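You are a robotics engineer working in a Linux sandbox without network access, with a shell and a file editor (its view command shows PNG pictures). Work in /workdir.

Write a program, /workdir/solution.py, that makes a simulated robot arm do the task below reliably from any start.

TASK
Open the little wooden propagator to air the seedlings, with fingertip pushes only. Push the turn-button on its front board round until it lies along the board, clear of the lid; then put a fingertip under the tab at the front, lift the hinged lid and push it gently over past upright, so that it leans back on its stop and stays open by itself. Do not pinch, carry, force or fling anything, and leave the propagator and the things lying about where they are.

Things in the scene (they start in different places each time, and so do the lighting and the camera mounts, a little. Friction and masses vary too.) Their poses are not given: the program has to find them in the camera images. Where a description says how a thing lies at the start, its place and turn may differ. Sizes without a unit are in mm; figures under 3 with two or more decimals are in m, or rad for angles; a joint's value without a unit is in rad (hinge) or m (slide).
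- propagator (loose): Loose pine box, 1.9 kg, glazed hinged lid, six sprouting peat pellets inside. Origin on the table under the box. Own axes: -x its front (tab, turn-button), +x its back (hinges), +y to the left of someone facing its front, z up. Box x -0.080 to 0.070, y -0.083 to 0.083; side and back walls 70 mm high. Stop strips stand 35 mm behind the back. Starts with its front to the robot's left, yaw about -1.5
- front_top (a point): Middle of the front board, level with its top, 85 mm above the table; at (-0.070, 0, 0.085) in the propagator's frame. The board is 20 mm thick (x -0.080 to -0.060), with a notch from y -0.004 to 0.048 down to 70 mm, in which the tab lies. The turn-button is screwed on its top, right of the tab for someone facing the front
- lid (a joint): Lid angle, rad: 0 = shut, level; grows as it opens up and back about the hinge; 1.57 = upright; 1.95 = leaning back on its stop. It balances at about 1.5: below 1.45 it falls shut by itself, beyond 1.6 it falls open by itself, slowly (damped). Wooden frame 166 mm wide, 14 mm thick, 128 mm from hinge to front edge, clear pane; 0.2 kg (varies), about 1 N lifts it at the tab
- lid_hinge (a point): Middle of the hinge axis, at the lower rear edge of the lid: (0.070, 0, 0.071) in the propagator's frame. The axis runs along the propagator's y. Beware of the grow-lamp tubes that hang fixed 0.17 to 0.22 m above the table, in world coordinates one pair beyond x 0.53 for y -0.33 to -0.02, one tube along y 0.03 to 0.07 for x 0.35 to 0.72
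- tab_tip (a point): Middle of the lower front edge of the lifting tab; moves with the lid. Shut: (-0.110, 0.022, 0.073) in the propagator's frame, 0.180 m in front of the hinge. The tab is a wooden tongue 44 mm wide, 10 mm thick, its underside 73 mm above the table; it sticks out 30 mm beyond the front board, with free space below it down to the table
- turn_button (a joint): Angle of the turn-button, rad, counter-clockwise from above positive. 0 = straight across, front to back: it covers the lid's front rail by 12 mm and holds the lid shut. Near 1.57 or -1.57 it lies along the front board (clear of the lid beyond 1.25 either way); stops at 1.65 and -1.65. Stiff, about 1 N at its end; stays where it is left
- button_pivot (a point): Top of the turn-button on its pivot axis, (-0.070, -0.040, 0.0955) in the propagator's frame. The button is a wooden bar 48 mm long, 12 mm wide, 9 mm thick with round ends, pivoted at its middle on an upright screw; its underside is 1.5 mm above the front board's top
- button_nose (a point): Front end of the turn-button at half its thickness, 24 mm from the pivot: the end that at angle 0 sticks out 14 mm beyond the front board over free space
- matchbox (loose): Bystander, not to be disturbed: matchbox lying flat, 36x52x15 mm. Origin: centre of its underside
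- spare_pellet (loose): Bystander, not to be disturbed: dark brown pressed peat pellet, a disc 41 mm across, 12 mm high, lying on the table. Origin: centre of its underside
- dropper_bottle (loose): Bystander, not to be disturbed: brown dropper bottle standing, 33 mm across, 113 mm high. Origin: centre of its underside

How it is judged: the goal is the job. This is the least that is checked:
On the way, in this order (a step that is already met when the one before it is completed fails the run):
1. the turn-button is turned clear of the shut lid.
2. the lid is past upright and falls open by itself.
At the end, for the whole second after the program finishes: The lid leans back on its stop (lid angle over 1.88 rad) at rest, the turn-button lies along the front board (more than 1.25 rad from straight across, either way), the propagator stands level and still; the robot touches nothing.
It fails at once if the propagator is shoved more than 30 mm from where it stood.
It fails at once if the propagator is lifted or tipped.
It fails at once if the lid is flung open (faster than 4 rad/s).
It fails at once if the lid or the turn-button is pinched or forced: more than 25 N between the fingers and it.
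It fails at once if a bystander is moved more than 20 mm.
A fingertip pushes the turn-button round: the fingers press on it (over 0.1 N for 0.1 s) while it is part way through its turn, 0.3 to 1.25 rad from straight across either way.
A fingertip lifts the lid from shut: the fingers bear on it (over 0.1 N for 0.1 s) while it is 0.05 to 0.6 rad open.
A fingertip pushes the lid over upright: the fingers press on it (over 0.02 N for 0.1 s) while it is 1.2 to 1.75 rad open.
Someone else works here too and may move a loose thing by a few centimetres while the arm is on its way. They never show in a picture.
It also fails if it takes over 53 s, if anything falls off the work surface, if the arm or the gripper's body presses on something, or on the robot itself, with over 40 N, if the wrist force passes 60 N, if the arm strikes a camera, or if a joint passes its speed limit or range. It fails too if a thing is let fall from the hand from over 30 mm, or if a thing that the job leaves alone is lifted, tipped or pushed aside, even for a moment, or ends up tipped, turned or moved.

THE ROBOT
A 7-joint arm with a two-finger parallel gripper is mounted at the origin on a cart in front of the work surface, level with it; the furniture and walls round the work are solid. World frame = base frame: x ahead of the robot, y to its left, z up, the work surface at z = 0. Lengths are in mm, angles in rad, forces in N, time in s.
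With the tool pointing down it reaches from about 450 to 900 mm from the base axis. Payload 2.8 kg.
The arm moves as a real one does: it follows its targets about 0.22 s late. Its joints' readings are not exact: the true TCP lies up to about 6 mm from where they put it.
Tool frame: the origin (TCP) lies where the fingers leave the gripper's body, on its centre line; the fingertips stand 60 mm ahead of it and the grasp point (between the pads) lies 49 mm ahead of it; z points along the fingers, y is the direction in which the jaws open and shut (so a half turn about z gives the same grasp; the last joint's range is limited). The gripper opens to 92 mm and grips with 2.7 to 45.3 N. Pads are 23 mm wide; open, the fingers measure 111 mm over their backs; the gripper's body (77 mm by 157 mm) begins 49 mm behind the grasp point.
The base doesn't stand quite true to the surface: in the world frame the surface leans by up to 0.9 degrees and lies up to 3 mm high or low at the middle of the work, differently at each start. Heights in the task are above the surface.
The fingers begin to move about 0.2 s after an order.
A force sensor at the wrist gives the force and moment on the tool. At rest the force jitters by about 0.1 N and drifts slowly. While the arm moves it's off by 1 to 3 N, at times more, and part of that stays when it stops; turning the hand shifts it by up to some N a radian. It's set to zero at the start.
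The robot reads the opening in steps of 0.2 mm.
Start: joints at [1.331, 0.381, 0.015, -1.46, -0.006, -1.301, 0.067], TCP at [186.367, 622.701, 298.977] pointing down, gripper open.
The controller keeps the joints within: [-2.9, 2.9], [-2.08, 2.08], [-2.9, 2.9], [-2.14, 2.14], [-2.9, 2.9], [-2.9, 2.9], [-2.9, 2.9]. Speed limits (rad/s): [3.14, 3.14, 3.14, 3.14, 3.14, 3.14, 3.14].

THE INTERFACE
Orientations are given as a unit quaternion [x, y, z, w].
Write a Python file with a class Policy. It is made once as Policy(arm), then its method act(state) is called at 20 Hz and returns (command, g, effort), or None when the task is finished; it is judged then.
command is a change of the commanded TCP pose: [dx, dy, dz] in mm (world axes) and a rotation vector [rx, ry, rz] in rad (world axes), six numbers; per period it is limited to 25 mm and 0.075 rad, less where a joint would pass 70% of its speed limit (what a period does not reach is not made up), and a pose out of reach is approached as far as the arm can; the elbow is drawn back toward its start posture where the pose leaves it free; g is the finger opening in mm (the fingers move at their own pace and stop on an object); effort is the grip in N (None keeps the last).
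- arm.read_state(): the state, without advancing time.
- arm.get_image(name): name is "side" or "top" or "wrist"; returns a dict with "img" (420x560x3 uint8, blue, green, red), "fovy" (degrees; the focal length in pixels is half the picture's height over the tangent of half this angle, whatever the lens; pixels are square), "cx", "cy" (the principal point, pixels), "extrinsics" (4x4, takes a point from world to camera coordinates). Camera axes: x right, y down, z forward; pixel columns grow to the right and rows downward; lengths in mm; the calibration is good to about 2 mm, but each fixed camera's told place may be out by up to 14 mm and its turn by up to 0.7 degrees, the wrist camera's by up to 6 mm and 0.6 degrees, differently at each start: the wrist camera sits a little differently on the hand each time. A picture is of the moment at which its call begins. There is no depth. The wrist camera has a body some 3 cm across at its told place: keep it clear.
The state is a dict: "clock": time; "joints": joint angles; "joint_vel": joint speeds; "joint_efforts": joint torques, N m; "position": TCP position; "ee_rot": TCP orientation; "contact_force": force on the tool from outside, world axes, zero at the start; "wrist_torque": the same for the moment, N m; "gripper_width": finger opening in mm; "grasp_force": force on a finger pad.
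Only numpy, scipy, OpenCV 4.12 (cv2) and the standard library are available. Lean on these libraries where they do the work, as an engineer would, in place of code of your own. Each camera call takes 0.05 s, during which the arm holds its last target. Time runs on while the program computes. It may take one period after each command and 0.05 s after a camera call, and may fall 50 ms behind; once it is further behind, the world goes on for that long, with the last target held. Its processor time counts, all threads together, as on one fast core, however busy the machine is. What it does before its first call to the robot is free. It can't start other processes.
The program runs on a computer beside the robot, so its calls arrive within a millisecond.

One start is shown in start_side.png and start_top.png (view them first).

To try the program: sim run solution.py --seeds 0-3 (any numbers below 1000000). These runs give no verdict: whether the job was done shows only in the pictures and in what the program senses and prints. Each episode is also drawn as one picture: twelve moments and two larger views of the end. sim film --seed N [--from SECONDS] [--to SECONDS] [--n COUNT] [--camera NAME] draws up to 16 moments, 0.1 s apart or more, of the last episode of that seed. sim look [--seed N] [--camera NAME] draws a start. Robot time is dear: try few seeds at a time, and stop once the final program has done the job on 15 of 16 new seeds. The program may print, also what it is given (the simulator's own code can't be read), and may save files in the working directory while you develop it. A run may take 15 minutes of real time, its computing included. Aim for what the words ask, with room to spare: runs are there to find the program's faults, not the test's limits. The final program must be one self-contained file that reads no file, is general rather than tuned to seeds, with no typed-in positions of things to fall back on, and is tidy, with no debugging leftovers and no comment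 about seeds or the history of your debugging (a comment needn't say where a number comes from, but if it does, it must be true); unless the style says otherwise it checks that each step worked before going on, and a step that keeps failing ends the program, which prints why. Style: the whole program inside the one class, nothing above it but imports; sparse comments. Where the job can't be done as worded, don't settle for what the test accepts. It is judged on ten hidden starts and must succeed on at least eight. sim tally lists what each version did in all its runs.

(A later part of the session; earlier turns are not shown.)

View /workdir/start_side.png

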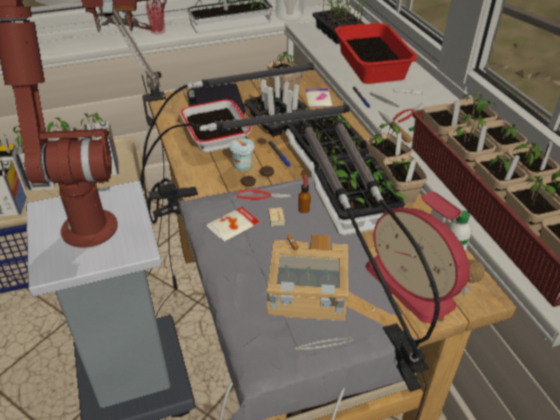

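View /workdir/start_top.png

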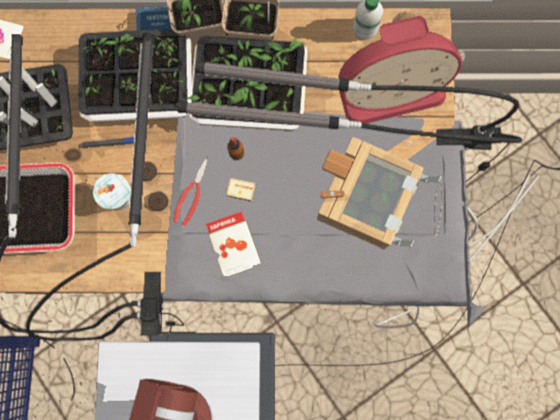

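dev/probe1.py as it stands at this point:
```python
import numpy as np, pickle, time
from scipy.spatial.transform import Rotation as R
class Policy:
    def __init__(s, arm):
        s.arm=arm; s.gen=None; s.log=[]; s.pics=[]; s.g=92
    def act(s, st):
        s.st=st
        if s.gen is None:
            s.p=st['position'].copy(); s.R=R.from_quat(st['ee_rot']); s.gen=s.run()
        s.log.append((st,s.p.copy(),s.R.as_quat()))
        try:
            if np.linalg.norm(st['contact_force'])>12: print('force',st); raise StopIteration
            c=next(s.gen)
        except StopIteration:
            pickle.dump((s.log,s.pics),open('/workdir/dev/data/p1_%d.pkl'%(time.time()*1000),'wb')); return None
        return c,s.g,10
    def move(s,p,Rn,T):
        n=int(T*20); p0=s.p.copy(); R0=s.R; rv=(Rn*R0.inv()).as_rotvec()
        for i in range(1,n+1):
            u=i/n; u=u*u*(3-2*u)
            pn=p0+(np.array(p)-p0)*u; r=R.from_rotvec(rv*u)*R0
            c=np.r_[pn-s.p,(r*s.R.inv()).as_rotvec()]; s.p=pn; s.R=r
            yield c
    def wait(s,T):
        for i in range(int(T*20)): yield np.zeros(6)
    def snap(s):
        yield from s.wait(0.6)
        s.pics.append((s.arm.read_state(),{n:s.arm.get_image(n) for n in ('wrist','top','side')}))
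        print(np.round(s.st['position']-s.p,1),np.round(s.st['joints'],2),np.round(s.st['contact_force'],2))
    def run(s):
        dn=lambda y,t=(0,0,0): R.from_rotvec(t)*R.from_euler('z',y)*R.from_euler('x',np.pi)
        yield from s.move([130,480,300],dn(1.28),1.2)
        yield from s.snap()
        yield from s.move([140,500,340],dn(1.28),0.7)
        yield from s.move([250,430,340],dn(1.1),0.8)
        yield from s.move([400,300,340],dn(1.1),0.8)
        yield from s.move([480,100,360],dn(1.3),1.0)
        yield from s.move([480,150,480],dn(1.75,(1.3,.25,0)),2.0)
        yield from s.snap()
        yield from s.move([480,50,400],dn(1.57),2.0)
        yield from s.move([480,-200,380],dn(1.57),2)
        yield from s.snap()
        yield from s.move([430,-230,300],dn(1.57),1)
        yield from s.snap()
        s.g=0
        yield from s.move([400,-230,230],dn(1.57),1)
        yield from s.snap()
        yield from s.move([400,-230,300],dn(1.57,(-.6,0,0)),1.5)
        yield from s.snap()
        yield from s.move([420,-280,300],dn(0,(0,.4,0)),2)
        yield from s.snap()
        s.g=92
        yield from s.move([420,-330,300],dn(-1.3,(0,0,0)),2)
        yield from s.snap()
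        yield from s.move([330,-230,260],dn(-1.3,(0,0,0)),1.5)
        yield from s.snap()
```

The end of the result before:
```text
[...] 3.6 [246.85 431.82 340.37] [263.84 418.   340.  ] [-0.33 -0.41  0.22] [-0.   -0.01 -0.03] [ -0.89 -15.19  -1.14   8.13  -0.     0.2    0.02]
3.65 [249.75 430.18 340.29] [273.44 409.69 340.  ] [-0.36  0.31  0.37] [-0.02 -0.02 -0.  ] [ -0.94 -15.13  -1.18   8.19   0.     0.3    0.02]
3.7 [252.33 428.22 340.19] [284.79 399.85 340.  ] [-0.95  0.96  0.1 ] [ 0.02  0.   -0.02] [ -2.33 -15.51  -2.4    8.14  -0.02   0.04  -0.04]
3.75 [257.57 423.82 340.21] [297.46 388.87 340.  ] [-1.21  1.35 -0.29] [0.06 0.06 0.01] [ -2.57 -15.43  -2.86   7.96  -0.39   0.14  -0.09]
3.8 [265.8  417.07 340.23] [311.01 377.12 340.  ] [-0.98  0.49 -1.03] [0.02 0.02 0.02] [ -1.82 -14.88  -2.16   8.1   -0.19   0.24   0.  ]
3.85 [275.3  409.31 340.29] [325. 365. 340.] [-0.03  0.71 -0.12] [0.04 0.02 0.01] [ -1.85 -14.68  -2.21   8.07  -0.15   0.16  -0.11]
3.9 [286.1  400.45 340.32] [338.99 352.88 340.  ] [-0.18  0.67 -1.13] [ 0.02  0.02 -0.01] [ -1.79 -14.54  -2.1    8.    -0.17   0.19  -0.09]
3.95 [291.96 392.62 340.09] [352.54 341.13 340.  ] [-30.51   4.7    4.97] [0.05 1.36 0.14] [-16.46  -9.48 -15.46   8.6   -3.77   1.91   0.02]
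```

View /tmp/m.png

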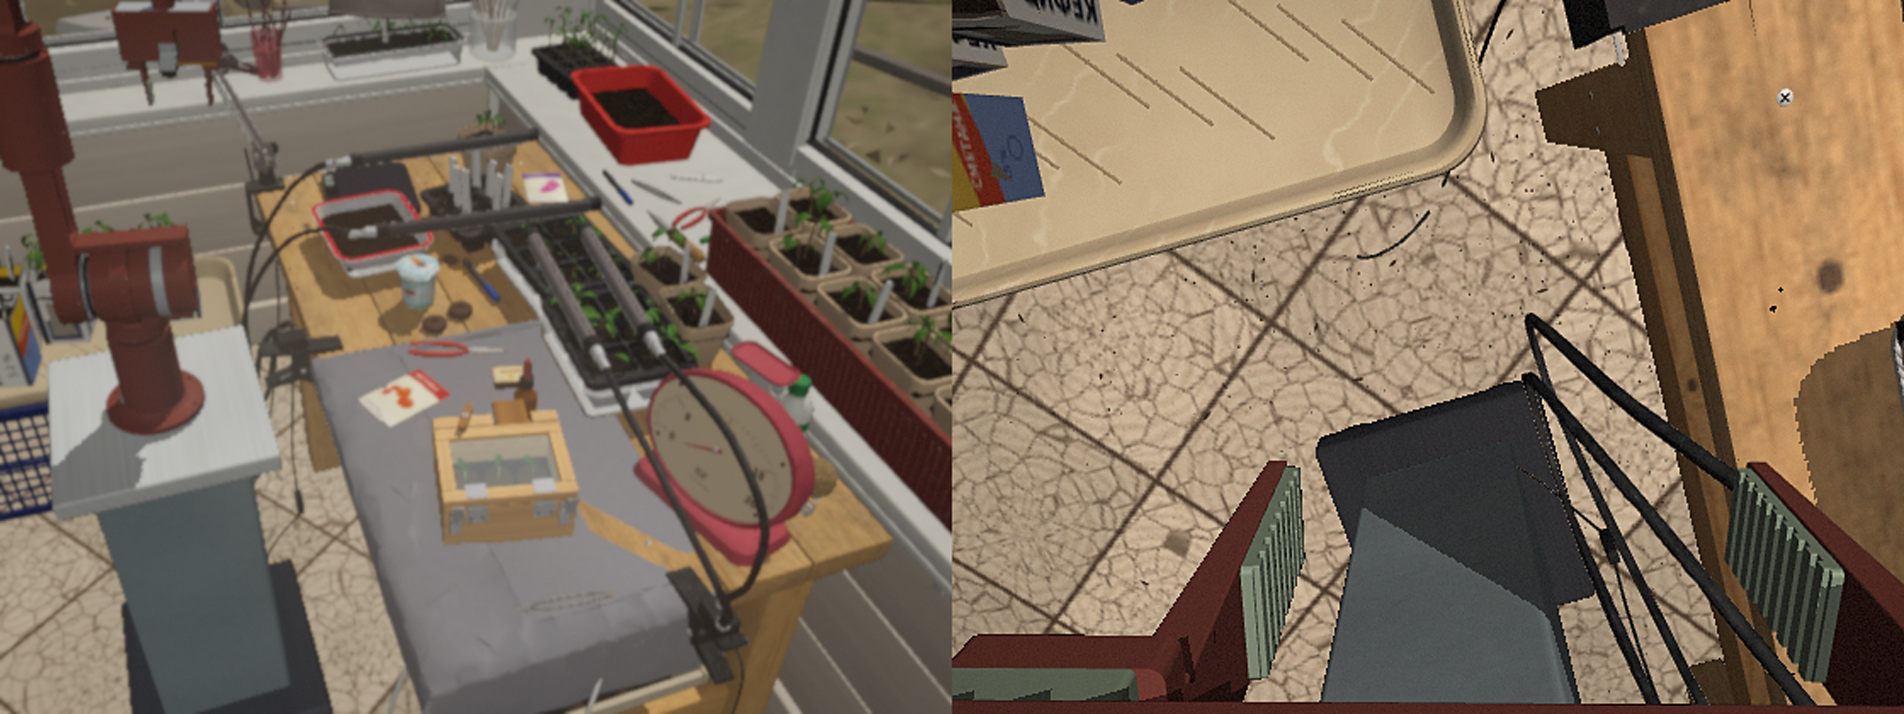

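```bash
cd /workdir; python3 - <<'E'
s=open('dev/probe1.py').read()
i=s.index("        yield from s.move([130,480,300]")
j=s.index("        yield from s.move([430,-230,300]")
s=s[:i]+"""        yield from s.move([120,425,295],dn(1.28),1.5)
        yield from s.arc(1.295,0.4,441,295,295,3.5)
        yield from s.move([430,100,330],dn(0.4),1.2)
        yield from s.move([450,-100,400],dn(1.3),2.0)
        yield from s.move([470,-20,520],dn(1.57,(1.45,0,0)),3.0)
        yield from s.snap()
        yield from s.move([600,-60,520],dn(1.57,(0,0,0)) if False else R.from_euler('z',0.3)*dn(1.57,(1.45,0,0)),1.5)
        yield from s.snap()
        yield from s.move([480,-200,400],dn(1.57),3.0)
        yield from s.snap()
"""+s[j:]
s=s.replace("dn(1.57,(0,0,0)) if False else ","")
s=s.replace("    def wait(","""    def arc(s,a0,a1,r,z0,z1,T):
        n=int(T*20); R0=s.R
        for i in range(1,n+1):
            u=i/n; u=u*u*(3-2*u); a=a0+(a1-a0)*u
            pn=np.array([r*np.cos(a),r*np.sin(a),z0+(z1-z0)*u]); rr=R.from_euler('z',a-a0)*R0
            c=np.r_[pn-s.p,(rr*s.R.inv()).as_rotvec()]; s.p=pn; s.R=rr
            yield c
    def wait(""").replace(">12",">8")
open('dev/probe1.py','w').write(s)
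E
sim run dev/probe1.py --seeds 11; ls dev/data
```

```text
seed 11: ran (32.75 s)
  peaks (forces smoothed over 0.04 s; joint_speed as a share of its limit): {'wrist_N': 0.66, 'joint_speed': 0.33}
  printed:
    [ 1.  -0.3  0.1] [-0.42  0.15 -0.06 -1.64  1.34 -2.01 -1.88] [ 0.67 -2.46 -5.3 ]
    [ 1.  -0.7  1.1] [-0.6   0.5   0.34 -1.17  1.21 -2.14 -1.75] [ 1.34 -1.99 -5.24]
    [-0.  -0.5  0.6] [-0.41  0.06  0.1  -1.63 -0.   -1.44 -1.88] [ 0.72 -0.01  0.24]
    [2.2 0.8 0.5] [-0.39  0.06 -0.02 -1.85  0.   -1.22 -1.98] [ 0.26 -0.05  0.25]
    [ 0.9 -0.3  0.4] [-0.37  0.08 -0.07 -1.99  0.01 -1.07 -2.01] [ 0.63 -0.02  0.43]
    [ 0.5 -0.4  0.2] [-0.12 -0.06 -0.04 -2.11 -0.68 -1.08 -1.4 ] [0.56 2.57 0.16]
    [ 0.8 -0.4 -0. ] [-0.31  0.29 -0.15 -1.65 -0.13 -1.57 -0.44] [-0.04  1.4   0.59]
    [ 0.8 -0.3  0.3] [-0.4   0.19 -0.22 -1.71  0.04 -1.24  0.68] [-0.52  3.47  0.2 ]
    [ 1.1 -0.5  0.3] [-0.33 -0.06 -0.17 -2.06 -0.01 -1.14  0.81] [-0.46  3.39  0.16]
seed 11 drawn, picture: /workdir/pics/film_4_11.png
1 run
p0_1799216859082.pkl
p1_1799217189868.pkl
p1_1799217304766.pkl
```

```bash
cd /workdir; cat > dev/kin.py <<'E'
import numpy as np,pickle,glob,cv2
from scipy.spatial.transform import Rotation as R
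np.set_printoptions(precision=2,suppress=True,linewidth=200)
log,pics=pickle.load(open(sorted(glob.glob('dev/data/p1_*'))[-1],'rb'))
Q=np.array([l[0]['joints'] for l in log]);P=np.array([l[0]['position'] for l in log]);O=R.from_quat([l[0]['ee_rot'] for l in log])
import itertools
best=[]
for sg in itertools.product((1,-1),repeat=7):
    Rs=[R.identity(len(Q))]
    for i,a in enumerate('zyzyzyz'): Rs.append(Rs[-1]*R.from_euler(a,sg[i]*Q[:,i]))
    E=Rs[-1].inv()*O; m=E.mean(); best.append(((E*m.inv()).magnitude().max(),sg,m.as_rotvec(),Rs))
best.sort(key=lambda b:b[0]); print([b[:3] for b in best[:3]])
Rs=best[0][3]
A=np.concatenate([r.as_matrix() for r in Rs],axis=2).reshape(-1,24)
x=np.linalg.lstsq(A,P.ravel(),rcond=1e-6)[0]; print(x.reshape(8,3),np.abs(A@x-P.ravel()).max())
ims=[p[1]['wrist']['img'] for p in pics]
cv2.imwrite('/tmp/m.png',np.vstack([np.hstack(ims[i:i+3]) for i in (0,3,6)]))
ims=[p[1]['side']['img'] for p in pics]
cv2.imwrite('/tmp/m2.png',np.vstack([np.hstack(ims[i:i+3]) for i in (0,3,6)]))
ims=[p[1]['top']['img'] for p in pics]
cv2.imwrite('/tmp/m3.png',np.vstack([np.hstack(ims[i:i+3]) for i in (0,3,6)]))
E
python3 dev/kin.py
```

View /tmp/m.png

View /tmp/m2.png

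View /tmp/m3.png

```text
[(np.float64(1.229696041790557e-15), (1, 1, 1, -1, 1, -1, 1), array([0.  , 0.  , 3.14])), (np.float64(0.886240576959452), (1, 1, -1, -1, 1, -1, 1), array([ 0.02, -0.03, -2.92])), (np.float64(0.9593321823418813), (1, -1, 1, -1, 1, -1, 1), array([-0.  , -0.06, -3.07]))]
[[  0.    -0.   105.28]
 [  0.    33.54 105.28]
 [  0.    33.54 243.84]
 [ -0.   -33.94 243.84]
 [  0.   -33.94 241.92]
 [ -0.   -19.99 241.92]
 [  0.   -19.99 117.44]
 [  0.     0.   117.44]] 1.1937117960769683e-12
```

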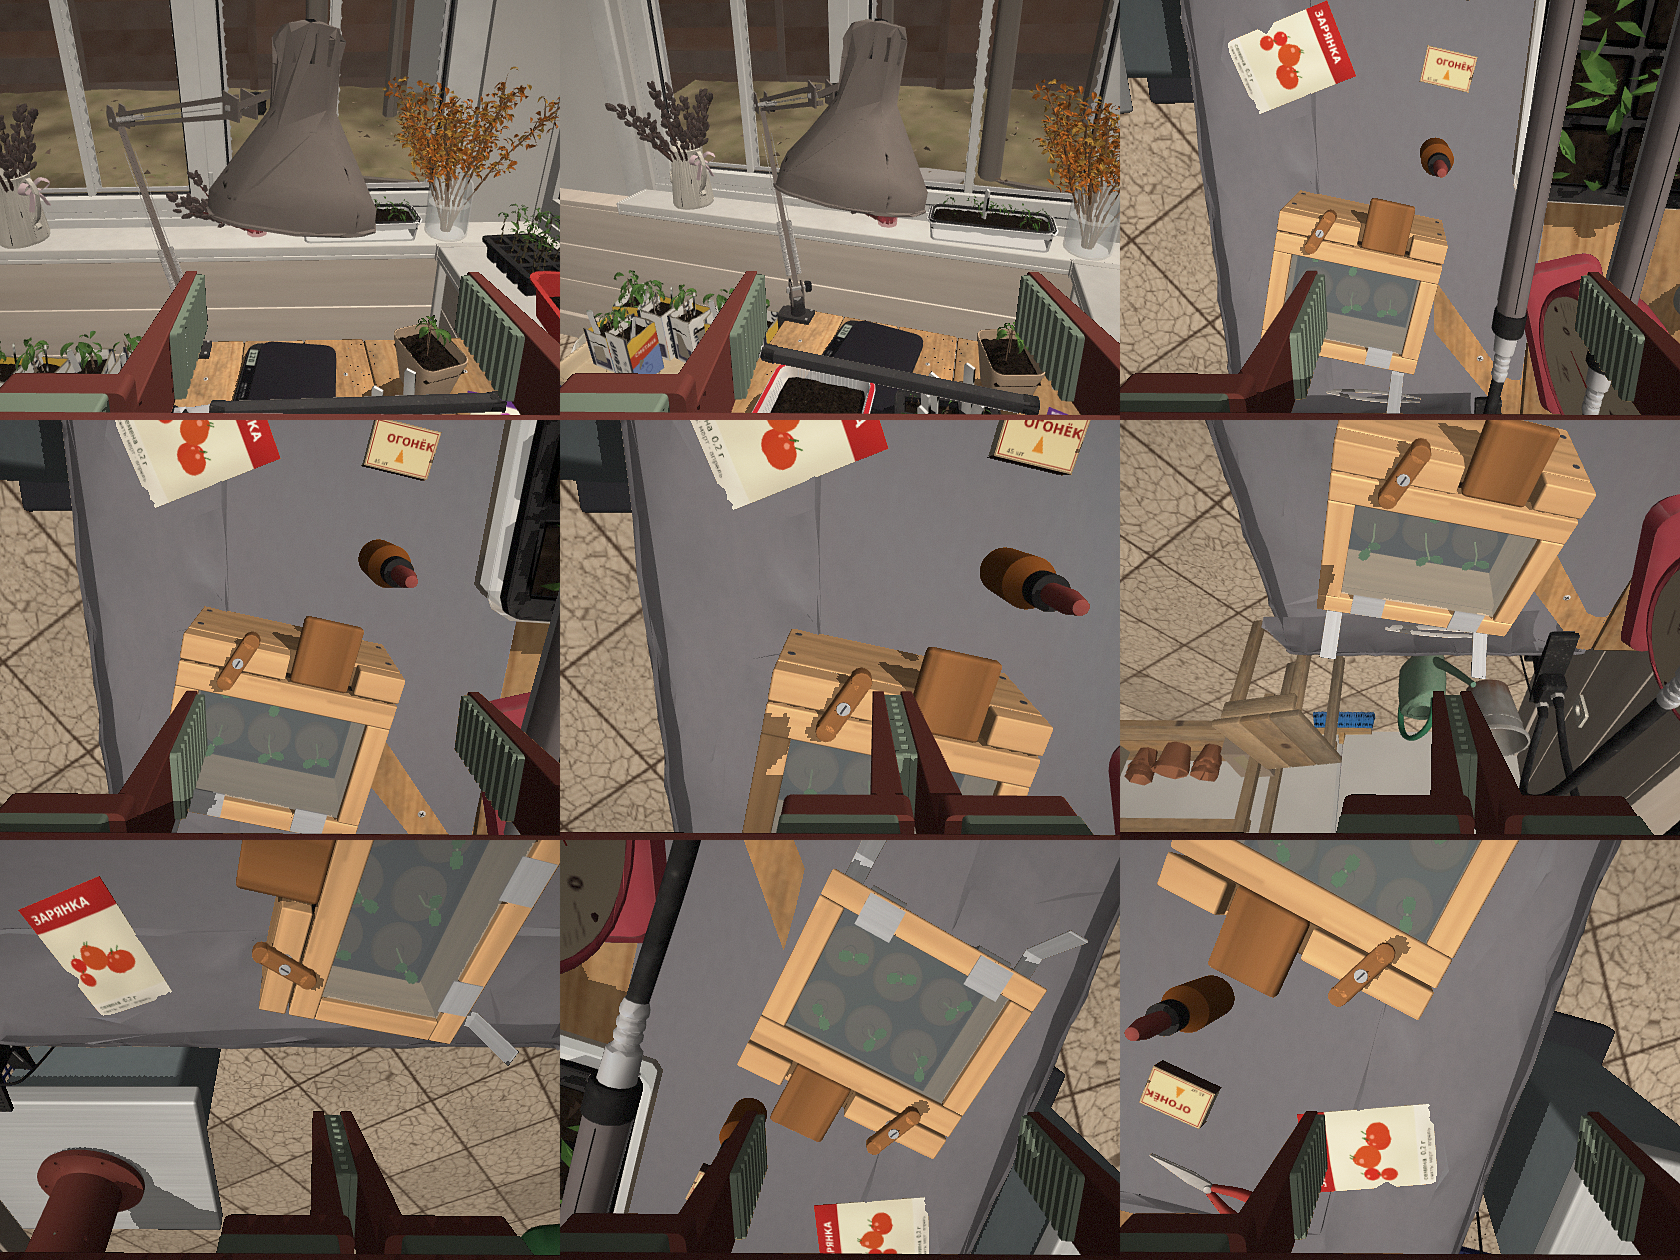

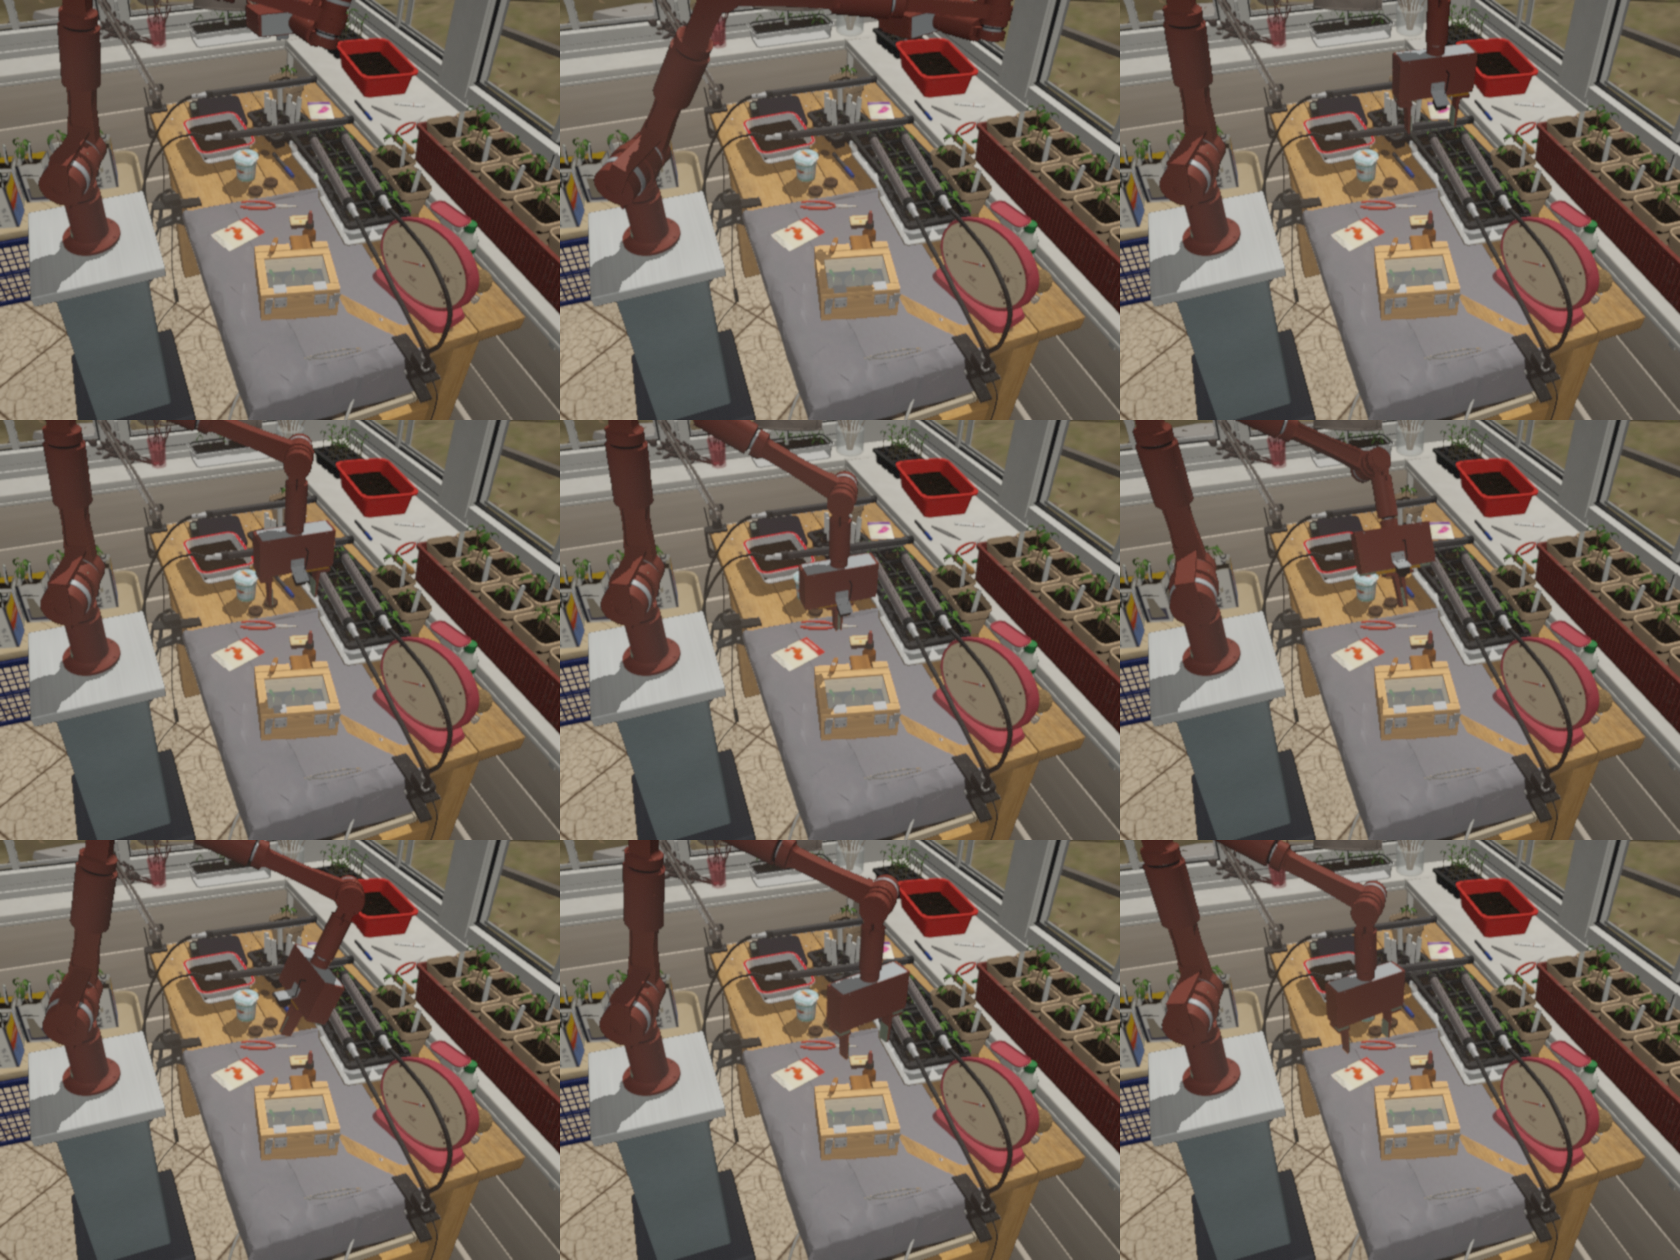

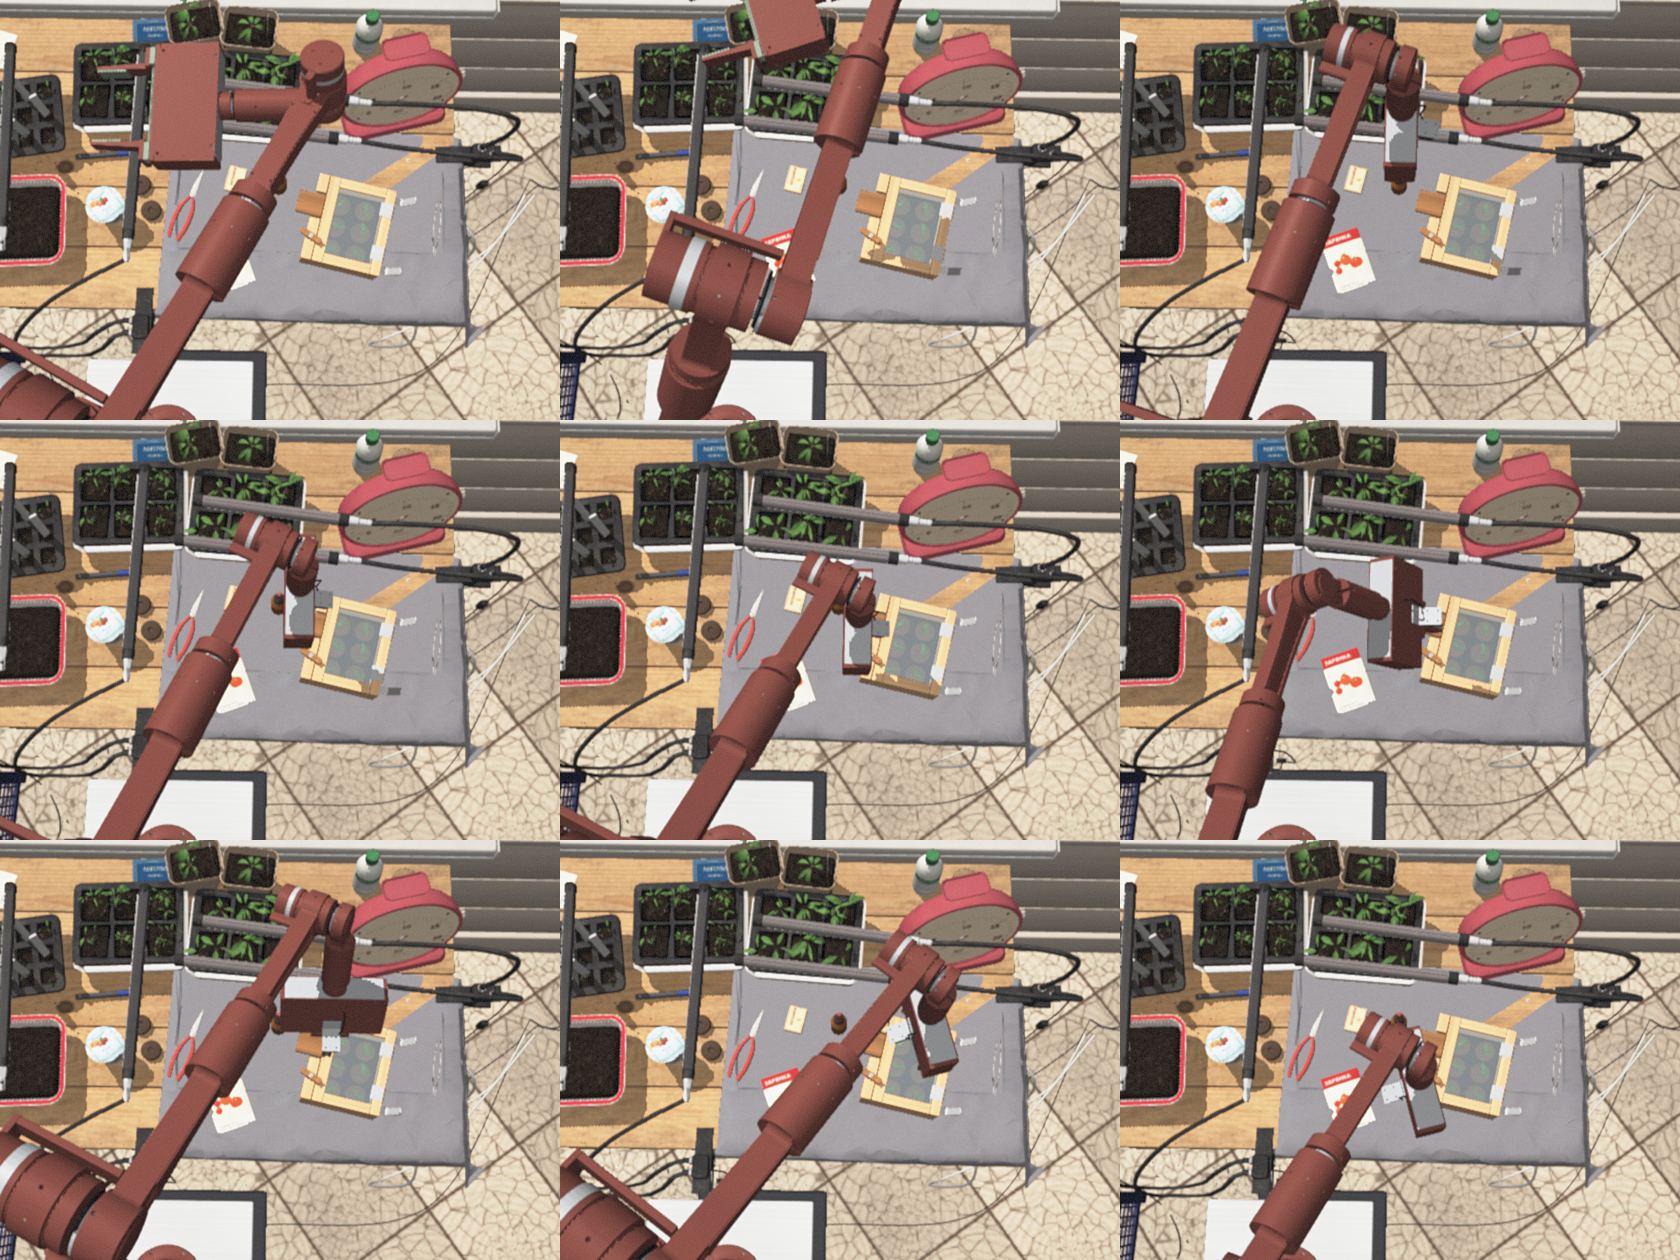

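```bash
cd /workdir; cat > dev/common.py <<'E'
import numpy as np,pickle,glob,cv2
from scipy.spatial.transform import Rotation as R
np.set_printoptions(precision=2,suppress=True,linewidth=200)
def K(c):
    f=210/np.tan(np.radians(c['fovy'])/2); return np.array([[f,0,c['cx']],[0,f,c['cy']],[0,0,1]])
def proj(c,P):
    E=c['extrinsics'];q=(np.asarray(P,float)@E[:3,:3].T+E[:3,3])@K(c).T;return q[...,:2]/q[...,2:]
def ray(c,u,v):
    T=np.linalg.inv(c['extrinsics']);r=T[:3,:3]@np.linalg.inv(K(c))@[u,v,1];return T[:3,3],r/np.linalg.norm(r)
def bp(c,u,v,z):
    o,r=ray(c,u,v);return o+r*(z-o[2])/r[2]
def tri(*obs):
    A=0;b=0
    for c,u,v in obs:
        o,r=ray(c,u,v);M=np.eye(3)-np.outer(r,r);A=A+M;b=b+M@o
    return np.linalg.solve(A,b)
def zoom(im,x0,y0,x1,y1,k,gamma=1,step=10):
    z=cv2.resize(im[y0:y1,x0:x1],None,fx=k,fy=k,interpolation=cv2.INTER_CUBIC)
    z=(255*(z/255.)**gamma).astype(np.uint8)
    for x in range(-(-x0//step)*step,x1,step):
        X=int((x-x0+.5)*k); cv2.line(z,(X,0),(X,8),(255,255,0)); cv2.putText(z,str(x),(X-12,20),0,.35,(255,255,0))
    for y in range(-(-y0//step)*step,y1,step):
        Y=int((y-y0+.5)*k); cv2.line(z,(0,Y),(8,Y),(255,255,0)); cv2.putText(z,str(y),(10,Y+4),0,.35,(255,255,0))
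    return z
def tool(st):
    T=np.eye(4);T[:3,:3]=R.from_quat(st['ee_rot']).as_matrix();T[:3,3]=st['position'];return T
E
cat > dev/t.py <<'E'
from common import *
log,pics=pickle.load(open(sorted(glob.glob('data/p1_*'))[-1],'rb'))
for st,d in pics: print(st['gripper_width'],(np.linalg.inv(tool(st))@np.linalg.inv(d['wrist']['extrinsics']))[:3].ravel(), d['wrist']['fovy'],d['wrist']['cx'],d['wrist']['cy'])
d0=pickle.load(open(glob.glob('data/p0_*')[0],'rb')); print((np.linalg.inv(tool(d0['st']))@np.linalg.inv(d0['wrist']['extrinsics']))[:3].ravel())
a=zoom(pics[8][1]['wrist']['img'],100,260,240,420,5,.6);b=zoom(pics[8][1]['wrist']['img'],420,260,560,420,5,.6);c=zoom(pics[6][1]['wrist']['img'],280,260,400,420,5,.6)
cv2.imwrite('/tmp/m.png',np.hstack([a,c,b]))
a=zoom(pics[0][1]['top']['img'],80,20,260,190,4,.7);b=zoom(pics[6][1]['top']['img'],250,100,420,270,4,.7);c=zoom(pics[8][1]['top']['img'],200,160,370,330,4,.7)
d=zoom(pics[3][1]['side']['img'],230,70,410,240,4,.7);e=zoom(pics[6][1]['side']['img'],240,60,410,230,4,.7);f=zoom(pics[4][1]['side']['img'],200,80,370,250,4,.7)
cv2.imwrite('/tmp/m2.png',np.vstack([np.hstack([a,b,c]),np.hstack([d,e,f])]))
E
cd dev; python3 t.py
```

View /tmp/m.png

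View /tmp/m2.png

```text
91.63199999999999 [  0.    -0.96  -0.29  73.92   1.     0.     0.   -15.32  -0.    -0.29   0.96 -83.64] 51.02006131619992 281.52002712991117 203.43021996395362
91.63199999999999 [  0.    -0.96  -0.29  73.94   1.     0.     0.   -15.32  -0.    -0.29   0.96 -83.64] 51.02006131619992 281.52002712991117 203.43021996395362
91.63199999999999 [  0.    -0.96  -0.29  73.91   1.     0.     0.   -15.32  -0.    -0.29   0.96 -83.64] 51.02006131619992 281.52002712991117 203.43021996395362
91.63199999999999 [  0.    -0.96  -0.29  73.93   1.     0.     0.   -15.31  -0.    -0.29   0.96 -83.65] 51.02006131619992 281.52002712991117 203.43021996395362
0.49799999999999994 [  0.    -0.96  -0.29  73.91   1.     0.     0.   -15.31  -0.    -0.29   0.96 -83.63] 51.02006131619992 281.52002712991117 203.43021996395362
0.49799999999999994 [  0.    -0.96  -0.29  73.92   1.     0.     0.   -15.3   -0.    -0.29   0.96 -83.64] 51.02006131619992 281.52002712991117 203.43021996395362
0.49799999999999994 [  0.    -0.96  -0.29  73.92   1.     0.     0.   -15.31  -0.    -0.29   0.96 -83.63] 51.02006131619992 281.52002712991117 203.43021996395362
91.63199999999999 [  0.    -0.96  -0.29  73.92   1.     0.     0.   -15.3   -0.    -0.29   0.96 -83.63] 51.02006131619992 281.52002712991117 203.43021996395362
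91.63199999999999 [  0.    -0.96  -0.29  73.91   1.     0.     0.   -15.31  -0.    -0.29   0.96 -83.61] 51.02006131619992 281.52002712991117 203.43021996395362
[  0.    -0.96  -0.29  73.93   1.     0.     0.   -15.31  -0.    -0.29   0.96 -83.68]
```

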